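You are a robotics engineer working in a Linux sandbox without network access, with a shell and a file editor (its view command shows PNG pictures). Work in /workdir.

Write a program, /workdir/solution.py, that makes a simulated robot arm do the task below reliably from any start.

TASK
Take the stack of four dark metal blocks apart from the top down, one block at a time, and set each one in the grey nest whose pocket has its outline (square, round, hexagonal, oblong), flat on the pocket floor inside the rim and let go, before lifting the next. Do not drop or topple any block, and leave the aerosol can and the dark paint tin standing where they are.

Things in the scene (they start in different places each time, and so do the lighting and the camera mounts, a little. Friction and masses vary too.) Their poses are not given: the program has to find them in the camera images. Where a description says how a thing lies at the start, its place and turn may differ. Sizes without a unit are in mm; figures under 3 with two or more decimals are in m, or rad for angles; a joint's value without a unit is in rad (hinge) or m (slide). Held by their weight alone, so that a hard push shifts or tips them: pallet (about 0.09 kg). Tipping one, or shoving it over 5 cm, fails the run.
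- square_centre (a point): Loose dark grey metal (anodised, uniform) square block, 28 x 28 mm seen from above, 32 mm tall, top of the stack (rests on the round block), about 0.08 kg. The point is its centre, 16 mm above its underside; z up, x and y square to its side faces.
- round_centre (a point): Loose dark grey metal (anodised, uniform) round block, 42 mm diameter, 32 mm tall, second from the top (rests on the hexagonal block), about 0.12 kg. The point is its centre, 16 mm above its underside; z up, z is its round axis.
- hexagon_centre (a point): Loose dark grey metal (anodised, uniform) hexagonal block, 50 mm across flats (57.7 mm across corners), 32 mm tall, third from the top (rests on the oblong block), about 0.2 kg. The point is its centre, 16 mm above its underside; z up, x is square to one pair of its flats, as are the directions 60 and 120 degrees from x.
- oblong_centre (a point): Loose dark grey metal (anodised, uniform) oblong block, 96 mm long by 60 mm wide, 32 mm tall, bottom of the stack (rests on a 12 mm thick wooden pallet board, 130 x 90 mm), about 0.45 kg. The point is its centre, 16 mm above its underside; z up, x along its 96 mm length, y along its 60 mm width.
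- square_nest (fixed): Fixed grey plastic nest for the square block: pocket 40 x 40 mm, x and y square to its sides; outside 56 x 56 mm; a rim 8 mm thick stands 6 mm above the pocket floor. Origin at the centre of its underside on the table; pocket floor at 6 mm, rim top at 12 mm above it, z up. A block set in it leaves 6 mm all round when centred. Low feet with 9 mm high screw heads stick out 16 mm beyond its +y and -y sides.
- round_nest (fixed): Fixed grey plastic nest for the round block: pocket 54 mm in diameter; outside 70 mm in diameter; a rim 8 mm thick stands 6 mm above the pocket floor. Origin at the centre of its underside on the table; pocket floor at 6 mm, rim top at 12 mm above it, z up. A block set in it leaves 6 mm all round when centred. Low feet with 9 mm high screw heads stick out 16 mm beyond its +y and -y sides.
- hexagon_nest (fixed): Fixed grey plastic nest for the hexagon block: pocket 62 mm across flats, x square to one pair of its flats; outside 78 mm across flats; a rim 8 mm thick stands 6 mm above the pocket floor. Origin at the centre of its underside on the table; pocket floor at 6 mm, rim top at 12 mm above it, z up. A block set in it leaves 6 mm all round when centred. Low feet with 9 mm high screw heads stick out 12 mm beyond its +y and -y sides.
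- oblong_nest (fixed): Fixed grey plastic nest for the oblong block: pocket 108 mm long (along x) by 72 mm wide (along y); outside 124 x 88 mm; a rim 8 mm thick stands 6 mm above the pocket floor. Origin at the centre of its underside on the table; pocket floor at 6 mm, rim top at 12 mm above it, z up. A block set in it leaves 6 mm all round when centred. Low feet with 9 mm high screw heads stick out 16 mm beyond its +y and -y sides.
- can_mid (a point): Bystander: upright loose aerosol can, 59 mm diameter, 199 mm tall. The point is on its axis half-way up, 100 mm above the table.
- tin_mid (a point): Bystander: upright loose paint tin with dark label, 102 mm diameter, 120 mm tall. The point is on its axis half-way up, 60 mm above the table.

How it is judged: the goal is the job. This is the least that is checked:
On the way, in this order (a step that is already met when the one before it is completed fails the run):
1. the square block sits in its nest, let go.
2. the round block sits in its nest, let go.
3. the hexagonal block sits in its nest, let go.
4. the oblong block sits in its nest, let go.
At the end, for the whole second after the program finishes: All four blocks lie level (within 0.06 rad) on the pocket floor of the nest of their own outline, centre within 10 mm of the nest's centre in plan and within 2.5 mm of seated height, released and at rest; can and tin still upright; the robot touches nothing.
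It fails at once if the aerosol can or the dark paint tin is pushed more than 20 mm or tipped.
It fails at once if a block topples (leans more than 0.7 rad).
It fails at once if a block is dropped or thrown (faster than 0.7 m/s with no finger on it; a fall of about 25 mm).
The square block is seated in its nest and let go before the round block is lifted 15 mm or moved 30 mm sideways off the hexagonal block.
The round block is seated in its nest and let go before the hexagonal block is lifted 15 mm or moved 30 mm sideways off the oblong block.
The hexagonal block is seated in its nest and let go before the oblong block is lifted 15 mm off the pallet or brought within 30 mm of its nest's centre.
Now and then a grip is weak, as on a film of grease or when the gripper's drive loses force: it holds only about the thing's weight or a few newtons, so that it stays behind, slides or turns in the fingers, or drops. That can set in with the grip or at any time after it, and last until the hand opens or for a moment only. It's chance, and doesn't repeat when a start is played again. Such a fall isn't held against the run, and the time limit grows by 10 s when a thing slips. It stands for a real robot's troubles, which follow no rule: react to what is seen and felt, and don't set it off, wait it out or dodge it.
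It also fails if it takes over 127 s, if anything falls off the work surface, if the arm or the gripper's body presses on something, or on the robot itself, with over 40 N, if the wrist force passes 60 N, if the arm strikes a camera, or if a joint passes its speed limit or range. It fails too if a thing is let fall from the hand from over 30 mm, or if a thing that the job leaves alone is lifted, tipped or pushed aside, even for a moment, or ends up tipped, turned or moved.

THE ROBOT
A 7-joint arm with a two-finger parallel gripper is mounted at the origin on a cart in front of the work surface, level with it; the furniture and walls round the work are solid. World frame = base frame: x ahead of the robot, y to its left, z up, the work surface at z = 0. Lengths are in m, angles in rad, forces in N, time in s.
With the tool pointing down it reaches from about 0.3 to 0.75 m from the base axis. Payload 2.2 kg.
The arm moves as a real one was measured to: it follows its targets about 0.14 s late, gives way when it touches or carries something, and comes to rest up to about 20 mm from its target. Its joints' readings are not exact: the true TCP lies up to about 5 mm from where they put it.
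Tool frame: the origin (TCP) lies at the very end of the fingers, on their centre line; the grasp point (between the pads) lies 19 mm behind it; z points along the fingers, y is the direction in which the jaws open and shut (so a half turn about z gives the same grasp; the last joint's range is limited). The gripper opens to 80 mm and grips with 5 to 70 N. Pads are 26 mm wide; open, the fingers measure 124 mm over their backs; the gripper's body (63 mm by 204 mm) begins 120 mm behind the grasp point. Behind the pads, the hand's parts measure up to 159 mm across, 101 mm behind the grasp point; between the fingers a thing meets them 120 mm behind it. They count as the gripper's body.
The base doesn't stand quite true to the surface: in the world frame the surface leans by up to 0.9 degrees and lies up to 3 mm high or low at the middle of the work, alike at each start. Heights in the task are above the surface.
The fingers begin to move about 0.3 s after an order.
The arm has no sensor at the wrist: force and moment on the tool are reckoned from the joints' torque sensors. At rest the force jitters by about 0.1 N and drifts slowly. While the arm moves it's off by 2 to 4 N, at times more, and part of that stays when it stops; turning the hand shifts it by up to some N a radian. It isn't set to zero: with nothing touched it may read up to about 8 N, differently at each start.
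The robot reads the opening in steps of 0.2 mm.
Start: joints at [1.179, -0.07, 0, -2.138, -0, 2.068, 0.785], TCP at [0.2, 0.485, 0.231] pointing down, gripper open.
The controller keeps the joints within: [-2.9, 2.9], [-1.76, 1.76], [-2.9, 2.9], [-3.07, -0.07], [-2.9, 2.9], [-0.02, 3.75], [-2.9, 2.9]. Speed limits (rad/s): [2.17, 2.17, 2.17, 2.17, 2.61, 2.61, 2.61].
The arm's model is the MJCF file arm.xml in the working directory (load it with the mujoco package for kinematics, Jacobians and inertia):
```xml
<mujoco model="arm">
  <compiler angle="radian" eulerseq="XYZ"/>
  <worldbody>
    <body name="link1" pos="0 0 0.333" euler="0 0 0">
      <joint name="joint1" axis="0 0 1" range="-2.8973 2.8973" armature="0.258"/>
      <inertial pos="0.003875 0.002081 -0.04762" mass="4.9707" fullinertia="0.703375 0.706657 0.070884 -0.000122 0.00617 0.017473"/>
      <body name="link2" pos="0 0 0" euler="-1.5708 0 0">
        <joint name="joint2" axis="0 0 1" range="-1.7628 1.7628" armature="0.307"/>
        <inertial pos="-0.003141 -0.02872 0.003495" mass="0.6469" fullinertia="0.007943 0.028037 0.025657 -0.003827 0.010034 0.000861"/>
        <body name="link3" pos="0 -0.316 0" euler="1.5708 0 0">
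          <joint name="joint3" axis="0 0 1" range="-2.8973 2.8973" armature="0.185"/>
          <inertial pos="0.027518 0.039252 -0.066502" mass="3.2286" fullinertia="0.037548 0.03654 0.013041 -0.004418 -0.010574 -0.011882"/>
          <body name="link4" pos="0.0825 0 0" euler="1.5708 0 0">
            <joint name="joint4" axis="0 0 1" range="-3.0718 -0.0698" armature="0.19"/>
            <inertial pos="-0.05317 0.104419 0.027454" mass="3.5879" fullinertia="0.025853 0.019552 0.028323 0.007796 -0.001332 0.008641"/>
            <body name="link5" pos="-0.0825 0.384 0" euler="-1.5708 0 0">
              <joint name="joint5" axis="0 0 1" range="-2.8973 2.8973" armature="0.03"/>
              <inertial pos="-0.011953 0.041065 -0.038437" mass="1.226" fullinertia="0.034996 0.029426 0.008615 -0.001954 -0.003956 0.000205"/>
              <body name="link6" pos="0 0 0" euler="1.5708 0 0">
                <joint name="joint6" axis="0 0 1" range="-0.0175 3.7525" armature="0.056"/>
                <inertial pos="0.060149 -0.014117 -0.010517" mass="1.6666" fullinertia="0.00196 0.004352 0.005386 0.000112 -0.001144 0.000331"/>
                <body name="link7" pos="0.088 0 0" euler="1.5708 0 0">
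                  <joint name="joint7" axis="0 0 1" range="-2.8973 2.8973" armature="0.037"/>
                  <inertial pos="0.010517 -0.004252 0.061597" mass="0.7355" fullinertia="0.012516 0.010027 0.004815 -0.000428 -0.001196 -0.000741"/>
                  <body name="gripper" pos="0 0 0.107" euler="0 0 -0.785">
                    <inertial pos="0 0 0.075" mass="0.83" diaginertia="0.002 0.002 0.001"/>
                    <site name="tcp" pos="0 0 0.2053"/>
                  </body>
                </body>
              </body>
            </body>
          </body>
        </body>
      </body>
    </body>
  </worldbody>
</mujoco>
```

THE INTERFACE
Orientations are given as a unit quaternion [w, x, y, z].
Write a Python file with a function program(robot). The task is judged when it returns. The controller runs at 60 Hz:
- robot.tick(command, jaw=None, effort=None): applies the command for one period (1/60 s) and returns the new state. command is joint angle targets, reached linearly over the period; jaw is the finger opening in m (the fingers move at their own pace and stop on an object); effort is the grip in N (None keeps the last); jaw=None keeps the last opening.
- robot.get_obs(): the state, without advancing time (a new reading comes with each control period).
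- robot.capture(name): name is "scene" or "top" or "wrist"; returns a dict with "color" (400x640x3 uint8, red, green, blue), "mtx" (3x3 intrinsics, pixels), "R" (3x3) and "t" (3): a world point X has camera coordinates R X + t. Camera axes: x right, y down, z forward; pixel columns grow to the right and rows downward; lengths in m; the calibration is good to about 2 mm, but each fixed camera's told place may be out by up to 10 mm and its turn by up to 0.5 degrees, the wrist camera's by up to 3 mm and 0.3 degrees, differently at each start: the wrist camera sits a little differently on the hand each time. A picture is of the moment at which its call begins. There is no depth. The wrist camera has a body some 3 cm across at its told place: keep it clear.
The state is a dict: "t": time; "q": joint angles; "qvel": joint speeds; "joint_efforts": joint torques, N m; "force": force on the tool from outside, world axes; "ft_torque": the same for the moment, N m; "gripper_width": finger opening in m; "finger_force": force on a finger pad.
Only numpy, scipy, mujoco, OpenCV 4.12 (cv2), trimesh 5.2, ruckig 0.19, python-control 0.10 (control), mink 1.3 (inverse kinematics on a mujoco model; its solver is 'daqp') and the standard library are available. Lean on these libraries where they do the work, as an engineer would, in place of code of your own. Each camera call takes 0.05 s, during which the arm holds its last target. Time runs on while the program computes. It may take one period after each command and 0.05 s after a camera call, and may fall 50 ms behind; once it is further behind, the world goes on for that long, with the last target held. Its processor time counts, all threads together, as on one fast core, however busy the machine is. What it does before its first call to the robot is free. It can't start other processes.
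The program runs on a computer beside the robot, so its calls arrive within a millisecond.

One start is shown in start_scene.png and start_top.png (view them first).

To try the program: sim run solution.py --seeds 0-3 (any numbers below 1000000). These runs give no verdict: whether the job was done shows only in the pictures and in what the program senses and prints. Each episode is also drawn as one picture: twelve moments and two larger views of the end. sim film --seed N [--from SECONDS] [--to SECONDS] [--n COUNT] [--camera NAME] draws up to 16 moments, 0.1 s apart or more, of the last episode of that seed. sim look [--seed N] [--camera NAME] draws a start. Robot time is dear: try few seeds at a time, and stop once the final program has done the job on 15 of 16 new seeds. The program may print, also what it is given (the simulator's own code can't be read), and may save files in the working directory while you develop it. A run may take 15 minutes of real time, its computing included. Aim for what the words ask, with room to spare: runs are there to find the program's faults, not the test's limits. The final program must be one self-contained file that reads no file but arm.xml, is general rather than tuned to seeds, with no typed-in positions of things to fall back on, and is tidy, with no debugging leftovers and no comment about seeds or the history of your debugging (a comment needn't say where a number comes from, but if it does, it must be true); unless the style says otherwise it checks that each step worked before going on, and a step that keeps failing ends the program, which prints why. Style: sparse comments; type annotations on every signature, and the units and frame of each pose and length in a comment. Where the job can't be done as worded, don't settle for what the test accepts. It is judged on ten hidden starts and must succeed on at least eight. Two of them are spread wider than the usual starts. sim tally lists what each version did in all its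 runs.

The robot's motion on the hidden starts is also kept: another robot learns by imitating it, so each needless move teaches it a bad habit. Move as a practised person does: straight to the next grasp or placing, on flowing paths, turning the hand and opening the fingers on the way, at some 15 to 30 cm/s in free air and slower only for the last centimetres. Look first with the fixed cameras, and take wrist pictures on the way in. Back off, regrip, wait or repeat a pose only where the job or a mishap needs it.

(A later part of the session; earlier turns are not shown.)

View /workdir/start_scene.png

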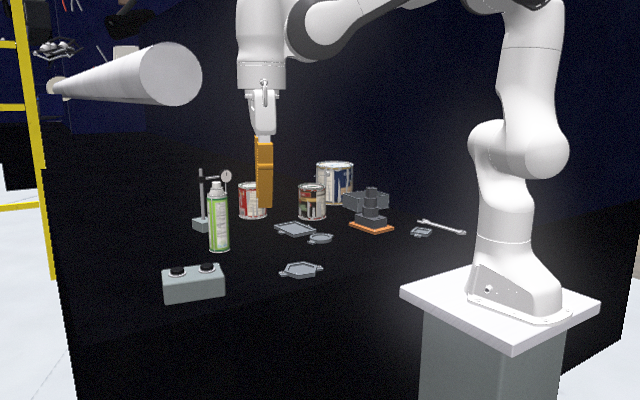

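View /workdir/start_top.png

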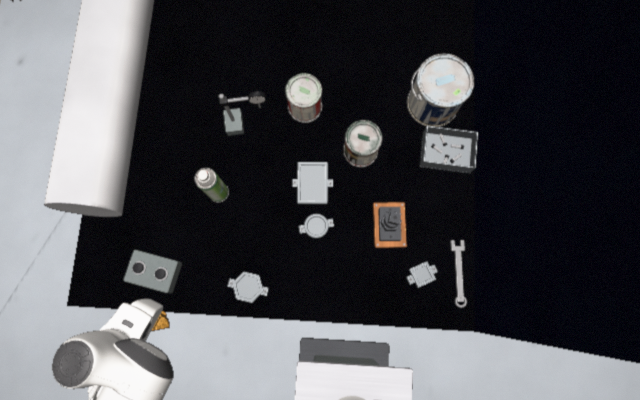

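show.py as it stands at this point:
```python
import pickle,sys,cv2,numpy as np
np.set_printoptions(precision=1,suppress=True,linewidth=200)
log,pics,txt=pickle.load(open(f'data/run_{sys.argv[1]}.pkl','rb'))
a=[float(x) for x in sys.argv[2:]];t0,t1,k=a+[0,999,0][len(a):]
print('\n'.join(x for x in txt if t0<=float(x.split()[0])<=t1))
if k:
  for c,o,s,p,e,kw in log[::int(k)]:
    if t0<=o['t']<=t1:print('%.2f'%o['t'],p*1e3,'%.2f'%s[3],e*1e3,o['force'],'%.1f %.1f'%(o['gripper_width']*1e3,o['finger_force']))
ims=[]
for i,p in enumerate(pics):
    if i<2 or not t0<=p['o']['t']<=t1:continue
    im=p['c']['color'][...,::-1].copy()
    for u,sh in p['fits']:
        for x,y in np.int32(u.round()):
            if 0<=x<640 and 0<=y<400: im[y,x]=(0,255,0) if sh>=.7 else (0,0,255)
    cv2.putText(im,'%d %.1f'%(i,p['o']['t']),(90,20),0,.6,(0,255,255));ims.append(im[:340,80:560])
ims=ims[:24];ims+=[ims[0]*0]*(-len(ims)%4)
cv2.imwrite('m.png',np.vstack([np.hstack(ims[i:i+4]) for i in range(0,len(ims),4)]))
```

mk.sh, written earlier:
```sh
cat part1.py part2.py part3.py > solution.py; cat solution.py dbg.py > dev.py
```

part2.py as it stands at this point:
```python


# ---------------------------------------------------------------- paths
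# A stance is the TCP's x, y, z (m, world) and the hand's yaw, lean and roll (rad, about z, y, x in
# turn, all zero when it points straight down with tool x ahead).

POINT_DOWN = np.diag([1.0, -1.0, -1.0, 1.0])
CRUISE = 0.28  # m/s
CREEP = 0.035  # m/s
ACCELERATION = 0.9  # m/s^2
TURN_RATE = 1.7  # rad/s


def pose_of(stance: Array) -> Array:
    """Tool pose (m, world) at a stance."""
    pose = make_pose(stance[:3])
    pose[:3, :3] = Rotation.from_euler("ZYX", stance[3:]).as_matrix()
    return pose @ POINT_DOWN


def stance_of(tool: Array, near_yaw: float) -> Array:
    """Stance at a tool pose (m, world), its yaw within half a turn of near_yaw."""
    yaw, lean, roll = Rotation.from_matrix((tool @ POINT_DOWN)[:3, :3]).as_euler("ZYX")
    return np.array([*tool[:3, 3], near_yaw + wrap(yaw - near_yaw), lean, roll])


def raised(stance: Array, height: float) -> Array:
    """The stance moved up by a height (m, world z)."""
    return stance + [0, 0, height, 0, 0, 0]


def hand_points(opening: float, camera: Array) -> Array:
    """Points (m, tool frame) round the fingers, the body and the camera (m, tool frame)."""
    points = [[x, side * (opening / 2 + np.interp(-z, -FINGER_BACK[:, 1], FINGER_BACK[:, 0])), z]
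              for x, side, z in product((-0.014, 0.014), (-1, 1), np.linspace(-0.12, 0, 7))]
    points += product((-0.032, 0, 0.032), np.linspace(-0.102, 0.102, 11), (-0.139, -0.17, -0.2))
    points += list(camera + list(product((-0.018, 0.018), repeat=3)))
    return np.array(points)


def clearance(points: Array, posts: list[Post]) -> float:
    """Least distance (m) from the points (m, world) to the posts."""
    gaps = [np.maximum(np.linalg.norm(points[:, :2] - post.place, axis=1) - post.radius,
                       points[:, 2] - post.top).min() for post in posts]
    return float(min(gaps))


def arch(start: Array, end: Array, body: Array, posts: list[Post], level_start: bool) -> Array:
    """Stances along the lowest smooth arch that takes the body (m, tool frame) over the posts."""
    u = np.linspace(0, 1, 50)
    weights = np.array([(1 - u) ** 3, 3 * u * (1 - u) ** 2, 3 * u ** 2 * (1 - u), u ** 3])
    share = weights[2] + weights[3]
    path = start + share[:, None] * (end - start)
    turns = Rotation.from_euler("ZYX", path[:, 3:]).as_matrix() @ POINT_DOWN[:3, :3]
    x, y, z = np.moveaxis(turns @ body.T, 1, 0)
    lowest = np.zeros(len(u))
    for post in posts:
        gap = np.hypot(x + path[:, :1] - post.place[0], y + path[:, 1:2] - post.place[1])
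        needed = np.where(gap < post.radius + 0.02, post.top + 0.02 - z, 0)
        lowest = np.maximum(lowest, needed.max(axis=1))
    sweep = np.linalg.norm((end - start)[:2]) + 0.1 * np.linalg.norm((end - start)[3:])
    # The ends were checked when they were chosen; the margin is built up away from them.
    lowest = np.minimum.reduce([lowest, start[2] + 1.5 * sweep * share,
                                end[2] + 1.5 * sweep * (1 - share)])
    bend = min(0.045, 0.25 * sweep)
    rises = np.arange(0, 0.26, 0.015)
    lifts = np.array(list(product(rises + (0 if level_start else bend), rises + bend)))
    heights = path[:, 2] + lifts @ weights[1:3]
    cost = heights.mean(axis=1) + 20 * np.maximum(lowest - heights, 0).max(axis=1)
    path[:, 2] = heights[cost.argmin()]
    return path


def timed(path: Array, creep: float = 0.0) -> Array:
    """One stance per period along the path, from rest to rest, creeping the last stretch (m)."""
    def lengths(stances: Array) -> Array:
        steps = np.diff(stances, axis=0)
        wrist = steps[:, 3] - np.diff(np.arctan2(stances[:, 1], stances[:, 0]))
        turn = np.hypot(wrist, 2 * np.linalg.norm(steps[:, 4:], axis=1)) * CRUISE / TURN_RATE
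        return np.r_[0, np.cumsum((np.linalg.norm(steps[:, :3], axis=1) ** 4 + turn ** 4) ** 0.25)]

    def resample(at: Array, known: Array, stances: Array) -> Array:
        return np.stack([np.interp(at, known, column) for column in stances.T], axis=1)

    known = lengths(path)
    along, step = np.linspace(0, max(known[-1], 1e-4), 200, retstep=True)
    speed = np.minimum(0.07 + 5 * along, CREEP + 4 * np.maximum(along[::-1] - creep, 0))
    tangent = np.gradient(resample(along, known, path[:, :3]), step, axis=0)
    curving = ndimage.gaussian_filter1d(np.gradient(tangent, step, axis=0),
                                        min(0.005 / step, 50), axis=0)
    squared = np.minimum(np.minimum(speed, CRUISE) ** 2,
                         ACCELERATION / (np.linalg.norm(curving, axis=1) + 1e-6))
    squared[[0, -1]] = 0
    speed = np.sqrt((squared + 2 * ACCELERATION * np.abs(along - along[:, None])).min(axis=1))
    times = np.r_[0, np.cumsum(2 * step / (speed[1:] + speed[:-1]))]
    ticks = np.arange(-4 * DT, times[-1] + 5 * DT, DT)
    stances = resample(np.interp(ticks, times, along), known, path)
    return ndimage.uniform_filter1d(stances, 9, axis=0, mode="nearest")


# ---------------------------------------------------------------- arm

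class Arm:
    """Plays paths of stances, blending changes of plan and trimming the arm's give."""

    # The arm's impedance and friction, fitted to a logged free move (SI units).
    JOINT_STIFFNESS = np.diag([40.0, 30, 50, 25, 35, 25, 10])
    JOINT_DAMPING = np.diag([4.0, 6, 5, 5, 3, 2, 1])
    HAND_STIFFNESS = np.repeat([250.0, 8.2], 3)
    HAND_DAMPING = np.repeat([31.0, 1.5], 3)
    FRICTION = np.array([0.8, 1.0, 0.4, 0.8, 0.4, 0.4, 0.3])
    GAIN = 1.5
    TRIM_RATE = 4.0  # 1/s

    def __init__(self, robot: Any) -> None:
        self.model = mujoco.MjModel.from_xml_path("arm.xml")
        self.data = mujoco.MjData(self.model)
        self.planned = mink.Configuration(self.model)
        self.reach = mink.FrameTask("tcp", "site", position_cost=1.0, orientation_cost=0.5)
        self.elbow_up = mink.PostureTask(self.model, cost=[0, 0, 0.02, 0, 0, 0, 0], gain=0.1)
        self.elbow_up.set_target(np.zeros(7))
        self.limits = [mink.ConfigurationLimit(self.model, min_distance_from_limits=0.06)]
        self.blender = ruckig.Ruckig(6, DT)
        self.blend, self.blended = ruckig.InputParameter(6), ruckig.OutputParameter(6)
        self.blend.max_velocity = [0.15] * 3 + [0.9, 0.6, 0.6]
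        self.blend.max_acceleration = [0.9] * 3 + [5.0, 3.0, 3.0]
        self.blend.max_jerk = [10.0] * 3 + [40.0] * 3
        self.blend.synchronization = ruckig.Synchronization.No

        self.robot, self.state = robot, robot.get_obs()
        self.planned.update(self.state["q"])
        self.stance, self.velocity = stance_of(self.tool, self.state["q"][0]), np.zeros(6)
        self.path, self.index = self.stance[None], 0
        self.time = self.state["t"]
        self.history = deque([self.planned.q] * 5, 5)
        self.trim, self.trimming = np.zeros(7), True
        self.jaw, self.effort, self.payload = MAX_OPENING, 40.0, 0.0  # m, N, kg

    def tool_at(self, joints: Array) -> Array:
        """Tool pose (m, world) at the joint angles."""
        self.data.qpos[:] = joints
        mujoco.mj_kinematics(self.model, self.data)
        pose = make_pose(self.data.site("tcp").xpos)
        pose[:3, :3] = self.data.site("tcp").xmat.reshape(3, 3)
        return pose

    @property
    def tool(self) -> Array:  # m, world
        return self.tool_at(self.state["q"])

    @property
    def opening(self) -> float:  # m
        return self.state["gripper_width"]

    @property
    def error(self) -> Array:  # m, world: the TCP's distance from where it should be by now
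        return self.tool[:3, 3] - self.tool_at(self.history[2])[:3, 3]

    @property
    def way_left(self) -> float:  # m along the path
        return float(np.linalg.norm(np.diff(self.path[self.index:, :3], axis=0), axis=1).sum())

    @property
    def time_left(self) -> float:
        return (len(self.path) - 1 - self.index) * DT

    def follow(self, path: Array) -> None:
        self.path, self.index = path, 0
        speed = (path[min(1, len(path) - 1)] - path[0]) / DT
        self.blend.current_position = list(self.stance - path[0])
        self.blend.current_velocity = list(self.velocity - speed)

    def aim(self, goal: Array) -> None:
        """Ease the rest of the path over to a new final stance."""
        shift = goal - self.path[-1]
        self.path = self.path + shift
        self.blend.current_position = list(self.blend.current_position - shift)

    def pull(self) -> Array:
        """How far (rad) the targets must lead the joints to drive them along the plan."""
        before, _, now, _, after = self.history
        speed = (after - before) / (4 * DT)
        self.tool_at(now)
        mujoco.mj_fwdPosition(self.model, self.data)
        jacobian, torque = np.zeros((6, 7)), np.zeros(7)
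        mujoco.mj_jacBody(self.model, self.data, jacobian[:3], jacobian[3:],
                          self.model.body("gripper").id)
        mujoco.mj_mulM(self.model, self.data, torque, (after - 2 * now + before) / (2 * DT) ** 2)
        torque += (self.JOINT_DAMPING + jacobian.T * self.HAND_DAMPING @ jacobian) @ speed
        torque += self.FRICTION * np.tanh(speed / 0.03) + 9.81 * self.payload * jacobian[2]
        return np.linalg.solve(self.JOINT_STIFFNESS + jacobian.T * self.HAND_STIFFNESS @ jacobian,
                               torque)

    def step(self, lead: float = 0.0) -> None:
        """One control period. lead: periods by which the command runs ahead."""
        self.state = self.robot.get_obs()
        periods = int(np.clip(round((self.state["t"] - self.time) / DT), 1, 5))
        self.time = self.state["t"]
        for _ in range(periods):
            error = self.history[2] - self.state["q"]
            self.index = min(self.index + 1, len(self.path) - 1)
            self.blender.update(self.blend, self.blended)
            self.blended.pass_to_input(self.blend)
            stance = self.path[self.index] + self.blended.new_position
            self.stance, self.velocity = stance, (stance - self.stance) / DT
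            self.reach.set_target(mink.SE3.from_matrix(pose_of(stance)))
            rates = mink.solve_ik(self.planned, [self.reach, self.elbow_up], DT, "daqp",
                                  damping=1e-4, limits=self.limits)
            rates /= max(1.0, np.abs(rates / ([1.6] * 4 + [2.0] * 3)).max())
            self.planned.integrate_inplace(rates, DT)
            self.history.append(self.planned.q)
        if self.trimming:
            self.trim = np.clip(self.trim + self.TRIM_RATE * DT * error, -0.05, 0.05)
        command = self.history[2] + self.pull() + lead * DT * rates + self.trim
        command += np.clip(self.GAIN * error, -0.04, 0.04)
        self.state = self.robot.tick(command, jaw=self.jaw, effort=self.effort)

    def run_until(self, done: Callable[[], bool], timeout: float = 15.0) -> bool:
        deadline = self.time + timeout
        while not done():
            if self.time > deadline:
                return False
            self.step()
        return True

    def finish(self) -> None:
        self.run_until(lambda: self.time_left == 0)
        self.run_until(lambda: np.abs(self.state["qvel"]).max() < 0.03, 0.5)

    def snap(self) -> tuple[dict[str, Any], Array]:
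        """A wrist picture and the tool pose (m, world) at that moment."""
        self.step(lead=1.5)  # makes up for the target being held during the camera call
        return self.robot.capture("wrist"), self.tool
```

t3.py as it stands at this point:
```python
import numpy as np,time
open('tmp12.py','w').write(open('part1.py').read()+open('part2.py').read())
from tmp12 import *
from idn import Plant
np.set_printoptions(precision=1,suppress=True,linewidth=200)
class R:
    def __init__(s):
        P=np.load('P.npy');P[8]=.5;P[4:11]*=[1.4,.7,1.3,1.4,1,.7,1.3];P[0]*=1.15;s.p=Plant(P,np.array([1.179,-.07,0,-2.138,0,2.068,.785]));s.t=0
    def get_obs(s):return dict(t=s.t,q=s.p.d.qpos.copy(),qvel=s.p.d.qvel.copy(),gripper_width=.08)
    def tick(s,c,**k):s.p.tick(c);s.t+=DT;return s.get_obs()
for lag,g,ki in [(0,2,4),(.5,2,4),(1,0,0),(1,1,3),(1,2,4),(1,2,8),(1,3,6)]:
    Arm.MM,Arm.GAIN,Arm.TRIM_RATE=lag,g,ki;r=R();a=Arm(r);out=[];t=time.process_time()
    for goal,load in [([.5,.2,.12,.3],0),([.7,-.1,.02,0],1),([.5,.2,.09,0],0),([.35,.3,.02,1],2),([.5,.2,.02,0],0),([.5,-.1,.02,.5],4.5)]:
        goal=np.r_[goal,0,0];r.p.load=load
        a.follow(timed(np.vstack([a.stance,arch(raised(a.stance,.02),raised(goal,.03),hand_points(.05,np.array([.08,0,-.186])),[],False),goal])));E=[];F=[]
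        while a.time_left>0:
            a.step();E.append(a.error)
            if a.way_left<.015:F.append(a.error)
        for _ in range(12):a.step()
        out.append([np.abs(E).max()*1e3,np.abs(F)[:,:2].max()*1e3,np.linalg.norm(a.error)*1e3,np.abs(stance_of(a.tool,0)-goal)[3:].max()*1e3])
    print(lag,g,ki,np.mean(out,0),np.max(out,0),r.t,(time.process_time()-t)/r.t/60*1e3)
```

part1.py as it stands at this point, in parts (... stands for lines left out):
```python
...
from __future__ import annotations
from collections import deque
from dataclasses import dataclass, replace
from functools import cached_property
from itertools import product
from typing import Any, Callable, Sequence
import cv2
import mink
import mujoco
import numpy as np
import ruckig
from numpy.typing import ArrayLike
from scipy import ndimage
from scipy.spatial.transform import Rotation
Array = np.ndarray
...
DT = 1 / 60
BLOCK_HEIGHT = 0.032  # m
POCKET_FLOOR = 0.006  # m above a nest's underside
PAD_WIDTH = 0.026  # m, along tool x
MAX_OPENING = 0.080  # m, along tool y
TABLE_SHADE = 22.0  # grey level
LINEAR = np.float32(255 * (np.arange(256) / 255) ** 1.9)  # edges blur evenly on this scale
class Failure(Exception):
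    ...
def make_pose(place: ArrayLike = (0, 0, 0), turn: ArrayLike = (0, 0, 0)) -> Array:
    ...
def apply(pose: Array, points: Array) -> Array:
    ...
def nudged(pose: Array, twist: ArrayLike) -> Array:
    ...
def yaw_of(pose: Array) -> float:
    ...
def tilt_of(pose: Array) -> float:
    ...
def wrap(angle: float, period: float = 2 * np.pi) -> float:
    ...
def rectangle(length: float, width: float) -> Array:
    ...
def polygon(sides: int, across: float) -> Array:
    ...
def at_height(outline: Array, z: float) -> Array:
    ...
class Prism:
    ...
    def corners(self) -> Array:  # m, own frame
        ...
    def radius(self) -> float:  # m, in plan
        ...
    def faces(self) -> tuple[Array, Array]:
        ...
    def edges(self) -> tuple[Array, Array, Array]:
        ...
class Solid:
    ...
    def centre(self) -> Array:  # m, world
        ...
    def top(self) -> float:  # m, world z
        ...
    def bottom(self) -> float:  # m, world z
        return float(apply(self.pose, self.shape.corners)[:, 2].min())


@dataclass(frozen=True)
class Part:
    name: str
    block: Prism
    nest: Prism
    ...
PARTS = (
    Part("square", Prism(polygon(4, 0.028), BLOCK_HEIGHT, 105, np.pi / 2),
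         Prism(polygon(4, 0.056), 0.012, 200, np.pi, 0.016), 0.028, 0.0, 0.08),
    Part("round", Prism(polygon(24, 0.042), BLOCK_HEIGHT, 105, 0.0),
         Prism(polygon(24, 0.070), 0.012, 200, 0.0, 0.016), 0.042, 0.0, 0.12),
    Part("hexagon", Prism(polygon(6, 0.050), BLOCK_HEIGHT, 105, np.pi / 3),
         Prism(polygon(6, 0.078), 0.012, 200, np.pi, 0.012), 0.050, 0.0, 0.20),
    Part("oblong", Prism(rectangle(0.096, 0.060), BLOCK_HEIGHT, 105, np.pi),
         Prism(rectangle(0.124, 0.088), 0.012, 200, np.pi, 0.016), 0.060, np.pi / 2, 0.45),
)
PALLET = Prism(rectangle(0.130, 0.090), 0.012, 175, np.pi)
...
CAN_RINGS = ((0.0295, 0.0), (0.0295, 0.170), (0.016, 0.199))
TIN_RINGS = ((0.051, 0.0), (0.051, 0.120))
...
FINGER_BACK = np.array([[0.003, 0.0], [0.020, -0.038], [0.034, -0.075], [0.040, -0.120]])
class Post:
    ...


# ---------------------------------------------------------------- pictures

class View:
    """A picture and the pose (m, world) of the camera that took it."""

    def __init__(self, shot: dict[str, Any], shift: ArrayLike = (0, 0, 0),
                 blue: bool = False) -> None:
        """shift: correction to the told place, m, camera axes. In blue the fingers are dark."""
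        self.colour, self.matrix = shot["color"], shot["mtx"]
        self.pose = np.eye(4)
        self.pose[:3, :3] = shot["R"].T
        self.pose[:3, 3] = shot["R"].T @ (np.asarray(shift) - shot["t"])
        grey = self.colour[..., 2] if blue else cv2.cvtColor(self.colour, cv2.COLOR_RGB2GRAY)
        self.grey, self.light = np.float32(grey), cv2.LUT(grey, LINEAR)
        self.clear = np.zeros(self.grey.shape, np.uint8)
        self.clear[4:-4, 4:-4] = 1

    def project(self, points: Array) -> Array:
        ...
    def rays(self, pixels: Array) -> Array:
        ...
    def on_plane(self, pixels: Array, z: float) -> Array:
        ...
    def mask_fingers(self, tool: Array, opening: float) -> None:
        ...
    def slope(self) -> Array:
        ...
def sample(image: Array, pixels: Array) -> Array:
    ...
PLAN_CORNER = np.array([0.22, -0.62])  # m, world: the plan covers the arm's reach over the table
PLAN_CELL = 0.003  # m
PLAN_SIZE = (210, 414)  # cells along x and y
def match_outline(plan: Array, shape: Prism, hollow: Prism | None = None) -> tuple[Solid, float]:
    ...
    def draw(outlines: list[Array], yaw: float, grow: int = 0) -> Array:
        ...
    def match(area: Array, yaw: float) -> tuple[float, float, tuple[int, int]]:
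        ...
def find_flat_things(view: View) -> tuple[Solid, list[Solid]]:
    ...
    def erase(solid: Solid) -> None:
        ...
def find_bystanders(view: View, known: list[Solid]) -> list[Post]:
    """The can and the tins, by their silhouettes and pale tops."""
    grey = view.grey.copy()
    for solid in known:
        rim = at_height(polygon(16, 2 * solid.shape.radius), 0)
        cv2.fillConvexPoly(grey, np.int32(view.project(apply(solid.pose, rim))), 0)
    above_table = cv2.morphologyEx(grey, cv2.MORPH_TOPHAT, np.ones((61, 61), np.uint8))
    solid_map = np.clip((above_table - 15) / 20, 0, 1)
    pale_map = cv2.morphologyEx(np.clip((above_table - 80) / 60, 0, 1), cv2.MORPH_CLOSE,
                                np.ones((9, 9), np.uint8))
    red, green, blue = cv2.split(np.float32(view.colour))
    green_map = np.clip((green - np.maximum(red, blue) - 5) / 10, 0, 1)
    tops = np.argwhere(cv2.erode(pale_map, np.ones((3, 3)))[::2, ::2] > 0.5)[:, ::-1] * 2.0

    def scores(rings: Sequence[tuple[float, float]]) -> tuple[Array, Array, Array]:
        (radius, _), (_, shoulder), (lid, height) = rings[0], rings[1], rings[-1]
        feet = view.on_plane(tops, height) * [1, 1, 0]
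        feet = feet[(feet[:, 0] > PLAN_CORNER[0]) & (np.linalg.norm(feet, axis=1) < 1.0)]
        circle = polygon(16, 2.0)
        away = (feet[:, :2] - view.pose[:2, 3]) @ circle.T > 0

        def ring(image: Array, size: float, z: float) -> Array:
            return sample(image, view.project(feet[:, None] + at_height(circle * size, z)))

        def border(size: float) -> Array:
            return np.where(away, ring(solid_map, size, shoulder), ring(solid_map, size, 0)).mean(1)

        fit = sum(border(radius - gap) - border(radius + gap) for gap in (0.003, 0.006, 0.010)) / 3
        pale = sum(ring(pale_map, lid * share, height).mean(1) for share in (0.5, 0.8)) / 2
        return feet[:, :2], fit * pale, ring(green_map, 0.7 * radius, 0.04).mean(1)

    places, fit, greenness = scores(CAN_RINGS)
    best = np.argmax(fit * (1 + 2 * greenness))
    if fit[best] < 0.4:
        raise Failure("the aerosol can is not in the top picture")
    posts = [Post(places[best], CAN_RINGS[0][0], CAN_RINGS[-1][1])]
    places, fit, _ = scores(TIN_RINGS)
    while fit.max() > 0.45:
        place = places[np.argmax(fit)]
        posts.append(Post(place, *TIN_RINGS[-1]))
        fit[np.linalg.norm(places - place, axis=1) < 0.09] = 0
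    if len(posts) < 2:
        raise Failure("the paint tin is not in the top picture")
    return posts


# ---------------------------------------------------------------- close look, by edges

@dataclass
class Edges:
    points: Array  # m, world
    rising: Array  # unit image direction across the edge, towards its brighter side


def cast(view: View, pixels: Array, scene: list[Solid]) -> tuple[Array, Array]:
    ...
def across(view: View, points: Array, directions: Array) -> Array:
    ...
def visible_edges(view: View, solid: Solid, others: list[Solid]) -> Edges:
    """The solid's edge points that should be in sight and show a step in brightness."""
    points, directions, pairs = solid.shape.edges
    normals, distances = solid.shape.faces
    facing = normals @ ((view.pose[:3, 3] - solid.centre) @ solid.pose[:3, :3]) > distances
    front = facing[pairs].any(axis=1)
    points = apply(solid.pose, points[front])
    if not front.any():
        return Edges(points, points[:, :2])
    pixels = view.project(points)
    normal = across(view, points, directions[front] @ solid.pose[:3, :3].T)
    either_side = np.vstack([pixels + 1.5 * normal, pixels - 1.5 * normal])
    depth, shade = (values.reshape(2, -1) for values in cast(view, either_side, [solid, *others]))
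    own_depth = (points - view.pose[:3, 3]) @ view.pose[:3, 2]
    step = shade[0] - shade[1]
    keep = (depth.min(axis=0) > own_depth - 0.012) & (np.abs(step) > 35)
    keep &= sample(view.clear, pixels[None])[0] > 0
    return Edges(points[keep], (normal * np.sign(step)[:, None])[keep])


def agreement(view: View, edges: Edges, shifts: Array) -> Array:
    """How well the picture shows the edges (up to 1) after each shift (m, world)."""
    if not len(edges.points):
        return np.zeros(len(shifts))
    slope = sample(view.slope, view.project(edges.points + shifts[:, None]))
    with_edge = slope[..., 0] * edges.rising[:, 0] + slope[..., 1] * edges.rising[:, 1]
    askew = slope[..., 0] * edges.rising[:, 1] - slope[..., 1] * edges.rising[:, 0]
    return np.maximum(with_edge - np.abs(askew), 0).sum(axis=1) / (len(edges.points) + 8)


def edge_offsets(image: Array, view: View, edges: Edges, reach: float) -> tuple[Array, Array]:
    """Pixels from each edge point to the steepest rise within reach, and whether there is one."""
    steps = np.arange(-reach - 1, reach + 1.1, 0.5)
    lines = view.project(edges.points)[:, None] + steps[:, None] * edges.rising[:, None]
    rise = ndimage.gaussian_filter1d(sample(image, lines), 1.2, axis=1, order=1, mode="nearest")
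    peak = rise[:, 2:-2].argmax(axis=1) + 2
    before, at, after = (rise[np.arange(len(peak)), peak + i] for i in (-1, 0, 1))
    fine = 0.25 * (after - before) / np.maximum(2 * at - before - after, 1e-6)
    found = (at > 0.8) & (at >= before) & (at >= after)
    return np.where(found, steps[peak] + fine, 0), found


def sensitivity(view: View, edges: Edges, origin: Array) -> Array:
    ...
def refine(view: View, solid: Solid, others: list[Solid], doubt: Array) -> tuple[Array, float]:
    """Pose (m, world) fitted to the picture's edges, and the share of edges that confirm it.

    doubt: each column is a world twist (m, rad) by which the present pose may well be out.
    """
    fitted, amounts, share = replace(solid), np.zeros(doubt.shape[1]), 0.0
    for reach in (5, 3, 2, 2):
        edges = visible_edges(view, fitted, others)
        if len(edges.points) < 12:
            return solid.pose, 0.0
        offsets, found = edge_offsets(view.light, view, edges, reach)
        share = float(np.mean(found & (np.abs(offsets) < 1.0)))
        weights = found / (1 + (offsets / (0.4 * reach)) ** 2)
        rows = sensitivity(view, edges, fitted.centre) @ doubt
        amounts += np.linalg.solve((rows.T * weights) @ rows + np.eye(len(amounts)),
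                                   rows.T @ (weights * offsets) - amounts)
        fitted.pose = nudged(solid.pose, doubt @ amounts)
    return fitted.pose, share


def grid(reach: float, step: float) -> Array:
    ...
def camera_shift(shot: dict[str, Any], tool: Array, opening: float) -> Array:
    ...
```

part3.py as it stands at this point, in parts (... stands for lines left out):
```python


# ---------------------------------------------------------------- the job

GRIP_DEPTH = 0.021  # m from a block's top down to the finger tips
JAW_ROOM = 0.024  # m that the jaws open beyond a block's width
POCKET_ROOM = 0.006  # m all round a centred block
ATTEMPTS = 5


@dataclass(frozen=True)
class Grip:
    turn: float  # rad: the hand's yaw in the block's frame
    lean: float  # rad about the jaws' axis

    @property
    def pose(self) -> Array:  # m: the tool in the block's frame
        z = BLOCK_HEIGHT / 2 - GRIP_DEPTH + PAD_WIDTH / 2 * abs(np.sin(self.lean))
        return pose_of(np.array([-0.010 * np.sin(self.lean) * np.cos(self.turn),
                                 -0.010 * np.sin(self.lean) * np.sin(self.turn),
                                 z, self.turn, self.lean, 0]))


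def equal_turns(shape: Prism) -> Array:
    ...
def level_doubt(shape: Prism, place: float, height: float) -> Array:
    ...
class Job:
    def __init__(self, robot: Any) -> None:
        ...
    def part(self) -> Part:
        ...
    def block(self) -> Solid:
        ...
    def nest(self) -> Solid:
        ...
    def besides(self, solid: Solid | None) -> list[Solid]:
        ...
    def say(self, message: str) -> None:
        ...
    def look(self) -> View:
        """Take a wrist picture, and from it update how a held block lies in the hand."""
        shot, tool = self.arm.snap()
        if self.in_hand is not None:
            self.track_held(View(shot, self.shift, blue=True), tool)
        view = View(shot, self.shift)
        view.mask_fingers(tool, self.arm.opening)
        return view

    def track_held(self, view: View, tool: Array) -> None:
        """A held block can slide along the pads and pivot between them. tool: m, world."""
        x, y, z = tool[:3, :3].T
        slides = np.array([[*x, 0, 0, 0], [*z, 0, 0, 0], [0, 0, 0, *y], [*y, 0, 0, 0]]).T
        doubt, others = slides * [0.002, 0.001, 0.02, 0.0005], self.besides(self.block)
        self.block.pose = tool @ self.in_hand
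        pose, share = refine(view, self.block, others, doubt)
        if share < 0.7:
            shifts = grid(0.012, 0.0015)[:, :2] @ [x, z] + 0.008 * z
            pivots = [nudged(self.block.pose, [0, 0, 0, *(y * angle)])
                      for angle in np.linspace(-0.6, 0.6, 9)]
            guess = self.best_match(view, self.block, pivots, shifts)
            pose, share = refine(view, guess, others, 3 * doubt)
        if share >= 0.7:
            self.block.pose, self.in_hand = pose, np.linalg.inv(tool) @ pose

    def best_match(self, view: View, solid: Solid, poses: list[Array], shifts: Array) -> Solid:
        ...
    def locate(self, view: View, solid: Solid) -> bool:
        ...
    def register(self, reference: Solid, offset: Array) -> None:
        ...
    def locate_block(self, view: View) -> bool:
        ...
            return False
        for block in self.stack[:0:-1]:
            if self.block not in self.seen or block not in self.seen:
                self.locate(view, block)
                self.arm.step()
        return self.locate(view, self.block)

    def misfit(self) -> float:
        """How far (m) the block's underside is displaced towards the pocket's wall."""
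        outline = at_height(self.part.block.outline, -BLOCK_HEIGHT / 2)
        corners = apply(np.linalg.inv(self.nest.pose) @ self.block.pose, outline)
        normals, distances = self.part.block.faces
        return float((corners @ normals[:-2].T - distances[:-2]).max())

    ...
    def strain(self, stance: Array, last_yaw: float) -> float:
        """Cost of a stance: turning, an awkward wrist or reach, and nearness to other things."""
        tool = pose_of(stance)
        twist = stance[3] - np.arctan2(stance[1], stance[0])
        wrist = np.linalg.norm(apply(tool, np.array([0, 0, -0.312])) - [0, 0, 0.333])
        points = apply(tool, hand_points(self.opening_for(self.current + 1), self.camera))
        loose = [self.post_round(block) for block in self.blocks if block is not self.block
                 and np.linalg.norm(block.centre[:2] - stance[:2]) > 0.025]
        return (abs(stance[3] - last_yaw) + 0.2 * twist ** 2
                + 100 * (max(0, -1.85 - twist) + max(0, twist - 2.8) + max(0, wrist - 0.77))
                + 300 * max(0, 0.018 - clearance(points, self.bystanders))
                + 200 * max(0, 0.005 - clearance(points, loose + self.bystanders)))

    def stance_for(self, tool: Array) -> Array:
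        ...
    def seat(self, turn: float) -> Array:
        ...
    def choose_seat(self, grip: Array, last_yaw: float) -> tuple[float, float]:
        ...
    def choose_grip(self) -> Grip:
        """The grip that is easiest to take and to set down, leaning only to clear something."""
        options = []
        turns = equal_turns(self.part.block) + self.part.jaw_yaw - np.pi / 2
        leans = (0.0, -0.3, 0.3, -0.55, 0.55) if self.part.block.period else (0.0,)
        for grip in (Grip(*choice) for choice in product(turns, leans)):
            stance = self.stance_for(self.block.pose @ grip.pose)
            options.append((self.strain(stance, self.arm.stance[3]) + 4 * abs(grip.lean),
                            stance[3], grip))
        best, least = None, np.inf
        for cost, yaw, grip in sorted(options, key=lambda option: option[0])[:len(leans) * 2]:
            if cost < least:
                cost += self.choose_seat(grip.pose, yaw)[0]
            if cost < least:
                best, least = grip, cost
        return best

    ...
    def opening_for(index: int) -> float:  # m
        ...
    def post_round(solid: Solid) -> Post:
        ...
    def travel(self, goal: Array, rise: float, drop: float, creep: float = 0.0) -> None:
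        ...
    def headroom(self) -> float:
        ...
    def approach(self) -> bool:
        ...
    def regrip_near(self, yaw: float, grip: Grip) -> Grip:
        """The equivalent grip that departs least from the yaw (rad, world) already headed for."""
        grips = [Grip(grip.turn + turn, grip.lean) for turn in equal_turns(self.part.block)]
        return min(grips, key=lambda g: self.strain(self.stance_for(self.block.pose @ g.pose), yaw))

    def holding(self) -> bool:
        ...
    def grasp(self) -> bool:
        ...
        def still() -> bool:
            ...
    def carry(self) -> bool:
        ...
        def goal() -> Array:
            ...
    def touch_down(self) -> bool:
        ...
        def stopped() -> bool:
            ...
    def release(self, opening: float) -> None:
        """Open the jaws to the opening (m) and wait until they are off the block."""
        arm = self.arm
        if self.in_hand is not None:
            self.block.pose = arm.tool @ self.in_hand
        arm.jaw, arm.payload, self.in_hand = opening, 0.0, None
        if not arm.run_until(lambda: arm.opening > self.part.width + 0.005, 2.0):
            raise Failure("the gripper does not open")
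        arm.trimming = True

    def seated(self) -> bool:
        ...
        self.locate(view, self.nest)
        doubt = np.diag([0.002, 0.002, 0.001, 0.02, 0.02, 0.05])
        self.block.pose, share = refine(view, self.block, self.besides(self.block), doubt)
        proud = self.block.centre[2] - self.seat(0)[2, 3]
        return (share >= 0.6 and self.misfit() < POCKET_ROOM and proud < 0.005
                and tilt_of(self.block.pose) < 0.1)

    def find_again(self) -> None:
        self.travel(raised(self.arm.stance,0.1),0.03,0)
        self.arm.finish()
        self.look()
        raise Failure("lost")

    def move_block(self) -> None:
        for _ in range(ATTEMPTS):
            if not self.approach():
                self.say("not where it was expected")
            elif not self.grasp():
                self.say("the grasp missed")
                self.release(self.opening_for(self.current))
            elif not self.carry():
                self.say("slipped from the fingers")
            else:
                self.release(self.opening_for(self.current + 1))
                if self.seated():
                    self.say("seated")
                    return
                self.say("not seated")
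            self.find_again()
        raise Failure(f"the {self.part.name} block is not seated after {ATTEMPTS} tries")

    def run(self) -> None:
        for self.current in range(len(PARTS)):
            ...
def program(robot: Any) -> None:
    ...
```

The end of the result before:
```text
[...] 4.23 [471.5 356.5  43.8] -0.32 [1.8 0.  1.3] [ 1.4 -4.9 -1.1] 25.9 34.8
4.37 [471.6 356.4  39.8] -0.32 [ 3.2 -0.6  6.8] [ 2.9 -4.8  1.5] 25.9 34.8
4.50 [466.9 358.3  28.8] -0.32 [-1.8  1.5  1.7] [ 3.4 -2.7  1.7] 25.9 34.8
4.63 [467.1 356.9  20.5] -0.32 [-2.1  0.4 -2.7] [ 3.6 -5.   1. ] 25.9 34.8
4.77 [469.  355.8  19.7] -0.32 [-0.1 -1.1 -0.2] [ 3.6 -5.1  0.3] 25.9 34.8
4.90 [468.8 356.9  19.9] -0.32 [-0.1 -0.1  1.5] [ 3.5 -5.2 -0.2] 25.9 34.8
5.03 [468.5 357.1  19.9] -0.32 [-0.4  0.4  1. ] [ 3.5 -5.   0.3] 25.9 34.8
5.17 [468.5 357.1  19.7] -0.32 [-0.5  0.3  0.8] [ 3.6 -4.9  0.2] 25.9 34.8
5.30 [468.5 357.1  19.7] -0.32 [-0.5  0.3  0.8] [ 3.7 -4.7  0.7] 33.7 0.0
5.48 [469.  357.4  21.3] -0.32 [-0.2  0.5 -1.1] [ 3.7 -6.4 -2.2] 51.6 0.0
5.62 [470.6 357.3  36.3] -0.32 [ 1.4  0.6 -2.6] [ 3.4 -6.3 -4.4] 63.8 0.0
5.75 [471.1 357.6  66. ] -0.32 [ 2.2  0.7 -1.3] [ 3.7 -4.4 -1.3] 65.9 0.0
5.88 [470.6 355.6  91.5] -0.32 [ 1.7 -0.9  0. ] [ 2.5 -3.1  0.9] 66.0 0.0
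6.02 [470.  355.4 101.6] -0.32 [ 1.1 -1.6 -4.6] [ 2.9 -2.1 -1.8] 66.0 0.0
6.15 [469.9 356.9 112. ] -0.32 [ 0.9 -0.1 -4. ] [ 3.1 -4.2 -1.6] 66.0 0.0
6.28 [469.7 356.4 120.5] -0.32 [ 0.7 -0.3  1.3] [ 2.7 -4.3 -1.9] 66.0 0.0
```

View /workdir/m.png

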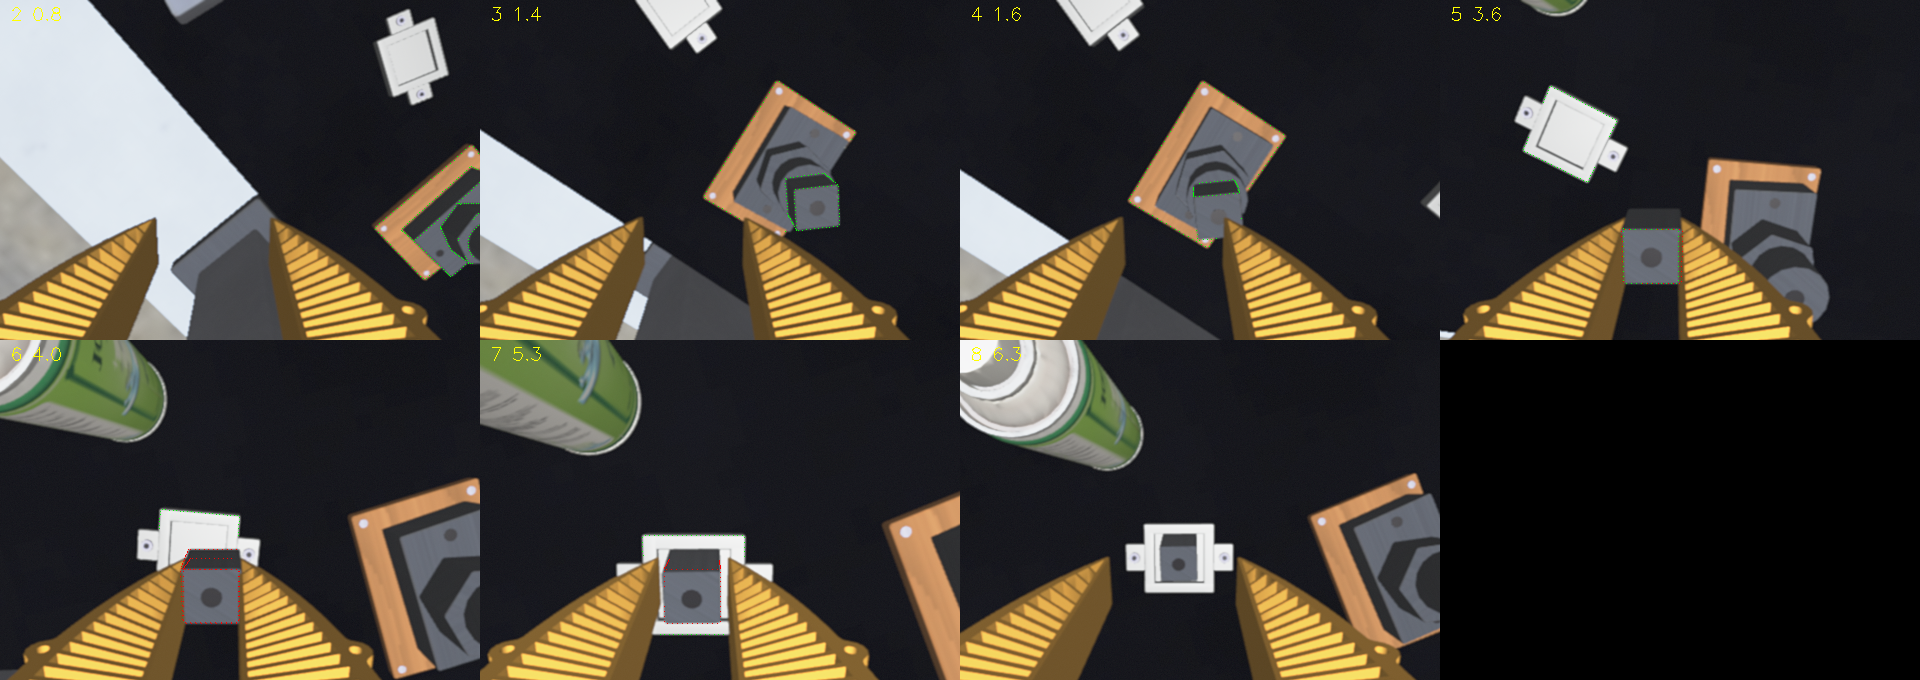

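```bash
cd /workdir; cp data/run_ee2ef6.pkl data/id2.pkl; cat > idn.py <<'E'
import pickle,numpy as np,mujoco
from scipy.optimize import least_squares
np.set_printoptions(precision=3,suppress=True,linewidth=200)
class Plant:
    def __init__(s,P,q):
        s.m=mujoco.MjModel.from_xml_path('arm.xml');s.m.opt.gravity[:]=0;s.m.opt.timestep=1/480;s.d=mujoco.MjData(s.m);s.P=P
        s.m.dof_frictionloss[:]=np.abs(P[4:11]);s.m.dof_solimp[:,:2]=.999;s.m.dof_solref[:,0]=.005;s.d.qpos[:]=q;s.last=q.copy();s.J=np.zeros((6,7));s.load=0
        s.m.dof_damping[:]=np.abs(P[25:32])
        mujoco.mj_forward(s.m,s.d);s.b=s.m.body('gripper').id;s.h=[q.copy()]*60
    def tick(s,c):
        P=s.P;d=s.d;J=s.J;mujoco.mj_jac(s.m,d,J[:3],J[3:],d.xpos[s.b]+d.xmat[s.b].reshape(3,3)[:,2]*(P[33]-1)*.1,s.b)
        K=np.diag(P[18:25]*10)+J.T@np.diag([P[0]*100]*3+[P[1]*10]*3)@J
        B=J.T@np.diag([P[2]*10]*3+[P[3]]*3)@J
        n=int(abs(P[32])*4);f=abs(P[32])*4-n
        for i in range(8):
            s.h.append(s.last+(c-s.last)*(i+1)/8)
            d.qfrc_applied[:]=K@(s.h[-1-n]*(1-f)+f*s.h[-2-n]-d.qpos)-B@d.qvel+P[11:18]-1-J[2]*s.load;mujoco.mj_step(s.m,d)
        s.last=c.copy();return d.qpos.copy()
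if __name__=='__main__':
    logs=[pickle.load(open(f,'rb'))[0] for f in('data/ex.pkl','data/id2.pkl')]
    P0=np.r_[4,1.5,3.7,2,.8,1,.6,1,.5,.4,.4,np.ones(7),4,3,5,2.5,3.5,2.5,1,4,6,5,5,3,2,1,1.1,1]
    def res(P):
      r=[]
      for log in logs:
        p=Plant(P,log[0][0]);t=0
        for c,o,*_ in log:
            for _ in range(round((o['t']-t)*60)-1):p.tick(p.last)
            t=o['t'];r.append(p.tick(c)-o['q'])
      return np.r_[np.ravel(r)*1e3,(P/P0-1)*8,0]
    s=least_squares(res,P0,diff_step=1e-2,max_nfev=20);print(s.x,s.fun.reshape(-1,7).std(0));np.save('P.npy',s.x)
E
time python idn.py
```

```text
[3.8   1.411 3.406 1.877 0.925 1.444 0.787 0.813 0.964 0.506 0.385 0.792 2.162 0.836 0.395 0.991 0.927 0.924 4.873 3.14  4.731 2.529 2.994 2.52  1.066 6.192 5.669 5.137 5.645 2.551 2.287 1.065 2.794
 1.055] [1.246 2.928 0.637 3.014 0.44  1.105 1.146]

real	1m12.466s
user	1m16.417s
sys	0m0.255s
```

```bash
cd /workdir; python - <<'E'
s=open('part2.py').read()
s=s.replace("[40.0, 30, 50, 25, 35, 25, 10]","[49.0, 31, 47, 25, 30, 25, 11]").replace("[4.0, 6, 5, 5, 3, 2, 1]","[6.2, 5.7, 5.1, 5.6, 2.6, 2.3, 1.1]").replace("[250.0, 8.2]","[380.0, 14.0]").replace("[31.0, 1.5]","[34.0, 1.9]").replace("[0.8, 1.0, 0.4, 0.8, 0.4, 0.4, 0.3]","[0.9, 1.3, 0.7, 0.8, 0.8, 0.5, 0.35]")
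s=s.replace("fitted to a logged free move (SI units)","roughly as fitted to logged moves (SI units)")
s=s.replace("error = self.history[2] - self.state[\"q\"]\n","error = self.history[1] - self.state[\"q\"]\n            drift = (self.history[2] - self.history[0]) / (2 * DT) - self.state[\"qvel\"]\n")
s=s.replace("self.tool_at(self.history[2])","self.tool_at(self.history[1])").replace("self.GAIN * error,","self.GAIN * error + self.DAMPING * drift,").replace("    TRIM_RATE","    DAMPING = 0.05  # s\n    TRIM_RATE")
open('part2.py','w').write(s)
s=open('t3.py').read()
s=s.replace("Arm.MM","Arm.DAMPING").replace("[(0,2,4),(.5,2,4),(1,0,0),(1,1,3),(1,2,4),(1,2,8),(1,3,6)]","[(0,1.5,4),(0,.5,3),(.04,1,4),(.08,1,4),(.12,1,4),(.08,1.5,4),(.12,1.5,6),(.16,1.5,4),(.22,1.5,4)]").replace("P[0]*=1.15","P[0]*=1.15;P[25:32]*=.9")
open('t3.py','w').write(s)
E
python t3.py
```

```text
0 1.5 4 [3.4 1.  0.8 1.9] [4.7 1.5 1.2 2.7] 13.916666666666938 0.41257364311376454
0 0.5 3 [4.  1.2 1.2 2. ] [5.5 2.3 1.8 4.3] 13.916666666666938 0.40847892455089013
0.04 1 4 [2.9 0.9 1.  1.7] [4.2 1.6 1.3 2.8] 13.916666666666938 0.41387852934130936
0.08 1 4 [2.7 0.9 1.  1.6] [4.  1.5 1.3 2.6] 13.916666666666938 0.4570618167664581
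0.12 1 4 [2.5 0.9 1.  1.5] [3.8 1.4 1.3 2.5] 13.916666666666938 0.46159541197603887
0.08 1.5 4 [2.4 0.7 0.9 1.6] [3.5 1.3 1.2 3. ] 13.916666666666938 0.4531107856287336
0.12 1.5 6 [2.1 0.7 0.8 1.6] [3.1 1.2 1.1 2. ] 13.916666666666938 0.4497553940119673
0.16 1.5 4 [2.2 0.9 0.9 1.3] [3.1 1.4 1.2 2.3] 13.916666666666938 0.4383655341317282
0.22 1.5 4 [2.9 2.2 0.8 2.9] [3.5 2.6 1.  3.8] 13.916666666666938 0.4562426898203498
```

```bash
cd /workdir; sed -i 's/GAIN = 1.5/GAIN = 1.0/;s/DAMPING = 0.05/DAMPING = 0.07/' part2.py; python - <<'E'
s=open('part1.py').read()
s=s.replace('''    def __init__(self, shot: dict[str, Any], shift: ArrayLike = (0, 0, 0),
                 blue: bool = False) -> None:
        """shift: correction to the told place, m, camera axes. In blue the fingers are dark."""''','''    def __init__(self, shot: dict[str, Any], shift: ArrayLike = (0, 0, 0)) -> None:
        """shift: correction to the camera's told place, m, in camera axes."""''')
s=s.replace("self.colour[..., 2] if blue else ","")
s=s.replace('''towards its brighter side
''','''towards its brighter side
    trust: Array | float = 1.0  # less where the step is faint enough to be lost in glare
''')
s=s.replace("(np.abs(step) > 35)","(np.abs(step) > 20)")
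s=s.replace('''    return Edges(points[keep], (normal * np.sign(step)[:, None])[keep])
''','''    trust = np.where(np.abs(step) > 35, 1.0, 0.2)
    return Edges(points[keep], (normal * np.sign(step)[:, None])[keep], trust[keep])
''')
s=s.replace("np.maximum(with_edge - np.abs(askew), 0).sum(axis=1) / (len(edges.points) + 8)","np.maximum(with_edge - np.abs(askew), 0) @ edges.trust / (edges.trust.sum() + 8)")
s=s.replace("np.mean(found & (np.abs(offsets) < 1.0))","np.average(found & (np.abs(offsets) < 1.0), weights=edges.trust)").replace("(at > 0.8)","(at > 0.5)")
open('part1.py','w').write(s)

s=open('part3.py').read()
s=s.replace('''        if self.in_hand is not None:
            self.track_held(View(shot, self.shift, blue=True), tool)
        view = View(shot, self.shift)
        view.mask_fingers(tool, self.arm.opening)
''','''        view = View(shot, self.shift)
        view.mask_fingers(tool, self.arm.opening)
        if self.in_hand is not None:
            self.track_held(view, tool)
''')
s=s.replace("doubt, others = slides * [0.002, 0.001, 0.02, 0.0005]","doubt, others = slides * [0.002, 0.001, 0.01, 0.0005]")
s=s.replace('''    lean: float  # rad about the jaws' axis
''','''    lean: float  # rad about the jaws' axis
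    depth: float  # m from the block's top down to the finger tips
''').replace("BLOCK_HEIGHT / 2 - GRIP_DEPTH","BLOCK_HEIGHT / 2 - self.depth")
s=s.replace("GRIP_DEPTH = 0.021  # m from a block's top down to the finger tips","GRIP_DEPTHS = (0.021, 0.015)  # m below a block's top: the usual one, and one for beside a rim")
s=s.replace("Grip(grip.turn + turn, grip.lean)","replace(grip, turn=grip.turn + turn)")
s=s.replace('''        for grip in (Grip(*choice) for choice in product(turns, leans)):
            stance = self.stance_for(self.block.pose @ grip.pose)
            options.append((self.strain(stance, self.arm.stance[3]) + 4 * abs(grip.lean),
                            stance[3], grip))
''','''        depths = GRIP_DEPTHS[:1] if self.block in self.stack else GRIP_DEPTHS
        for grip in (Grip(*choice) for choice in product(turns, leans, depths)):
            stance = self.stance_for(self.block.pose @ grip.pose)
            cost = 4 * abs(grip.lean) + 100 * (GRIP_DEPTHS[0] - grip.depth)
            options.append((cost + self.strain(stance, self.arm.stance[3]), stance[3], grip))
''')
s=s.replace('''        loose = [self.post_round(block) for block in self.blocks if block is not self.block
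                 and np.linalg.norm(block.centre[:2] - stance[:2]) > 0.025]
''','''        gap = min(solid.distance(points) for solid in self.besides(self.block))
''').replace("200 * max(0, 0.005 - clearance(points, loose + self.bystanders))","600 * max(0, 0.004 - gap)")
a=s.index("    def find_again");b=s.index("    def move_block")
s=s[:a]+'''    def find_again(self) -> None:
        """Draw back and look for the block round where it was last, from higher up if need be."""
        arm = self.arm
        arm.jaw, arm.payload, arm.trimming = self.opening_for(self.current + 1), 0.0, True
        self.in_hand = None
        if self.block in self.stack:
            self.stack.remove(self.block)
        last = arm.stance.copy()
        low = max([0.11] + [block.top + BLOCK_HEIGHT + 0.04 for block in self.stack])
        middle = np.arctan2(last[1], last[0]) + np.pi / 4
        for height, yaw in ((low, last[3]), (0.23, last[3]),
                            (0.23, last[3] + np.copysign(2.0, middle - last[3]))):
            self.travel(np.array([*last[:2], height, yaw, 0, 0]), self.headroom(), 0.0)
            arm.finish()
            if self.search(self.look(), last[:2]):
                if tilt_of(self.block.pose) > 0.7:
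                    raise Failure(f"the {self.part.name} block has fallen on its side")
                return
        raise Failure(f"the {self.part.name} block is nowhere to be seen")

'''+s[b:]
s=s.replace('''    def misfit(self)''','''    def support(self, place: Array) -> float:
        """Height (m, world z) at which the block would rest at a place (m, world x and y)."""
        nearest = min((self.pallet, *self.nests),
                      key=lambda solid: np.linalg.norm(solid.centre[:2] - place))
        levels = [nearest.bottom]
        for solid in self.besides(self.block):
            if solid.distance(np.array([[*place, solid.centre[2]]])) <= 0:
                levels.append(solid.top - (POCKET_FLOOR / 2 if solid in self.nests else 0))
        return max(levels)

    def search(self, view: View, near: Array) -> bool:
        """Look for the block, however it lies, outwards from a place (m, world x and y)."""
        shape, others = self.part.block, self.besides(self.block)
        spread = np.ptp(view.colour, axis=2)
        steely = np.uint8((view.grey > 55) & (view.grey < 165) & (spread < 35)) & view.clear
        steely = cv2.erode(steely, np.ones((7, 7), np.uint8))
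        upright = [make_pose(turn=(0, 0, turn))
                   for turn in np.arange(0, shape.period or 0.1, np.pi / 18)]
        lying = [make_pose((0, 0, (self.part.width - BLOCK_HEIGHT) / 2), (0, 0, turn))
                 @ make_pose(turn=(0, np.pi / 2, 0)) @ make_pose(turn=(0, 0, self.part.jaw_yaw))
                 for turn in np.arange(12) * np.pi / 12]
        places = near + sorted(grid(0.2, 0.016)[:, :2], key=np.linalg.norm)
        centres = np.c_[places, self.support(places) + BLOCK_HEIGHT / 2]
        centres = centres[sample(steely, view.project(centres + [0, 0, BLOCK_HEIGHT / 2])[None])[0] > 0]
        doubt = np.diag([0.005, 0.005, 0.004, 0.15, 0.15, 0.1])
        best, most = None, 0.42
        for turns in (upright, lying):
            for centre in centres[:40]:
                poses = [make_pose(centre) @ turn for turn in turns]
                guess = self.best_match(view, self.block, poses, grid(0.012, 0.002))
                if self.likeness(view, guess) < 0.2:
                    continue
                for _ in range(2):
                    guess.pose, share = refine(view, guess, others, doubt)
                score = self.likeness(view, guess)
                if share > 0.75 and score > most:
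                    best, most = guess, score
                    if share > 0.97 and score > 0.55:
                        break
            else:
                continue
            break
        if best is None:
            return False
        if tilt_of(best.pose) < 0.07:
            best.pose = make_pose(best.centre, (0, 0, yaw_of(best.pose)))
        self.block.pose = best.pose
        self.seen.add(self.block)
        return True

    def likeness(self, view: View, guess: Solid) -> float:
        edges = visible_edges(view, guess, self.besides(self.block))
        return float(agreement(view, edges, np.zeros((1, 3)))[0])

    def misfit(self)''')
a=s.index("    def support");b=s.index("    def search")
s=s[:a]+'''    def support(self, places: Array) -> Array:
        """Heights (m, world z) at which the block would rest at the places (m, world x and y)."""
        levels = np.full(len(places), (self.pallet.bottom + self.nest.bottom) / 2)
        for solid in sorted(self.besides(self.block), key=lambda solid: solid.top):
            over = solid.distances(at_height(places, solid.centre[2])) <= 0
            levels[over] = solid.top - (POCKET_FLOOR / 2 if solid in self.nests else 0)
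        return levels

'''+s[b:]
s=s.replace("solid.distance(points) for","solid.distances(points).min() for")
open('part3.py','w').write(s)
s=open('part1.py').read()
s=s.replace('''[:, 2].min())

''','''[:, 2].min())

    def distances(self, points: Array) -> Array:
        """How far (m), at least, the points (m, world) lie outside it."""
        normals, offsets = self.shape.faces
        return ((points - self.centre) @ self.pose[:3, :3] @ normals.T - offsets).max(axis=1)

''',1)
open('part1.py','w').write(s)
E
sh mk.sh; sim run dev.py --seeds 5; python show.py ee2ef6 0 99 8
```

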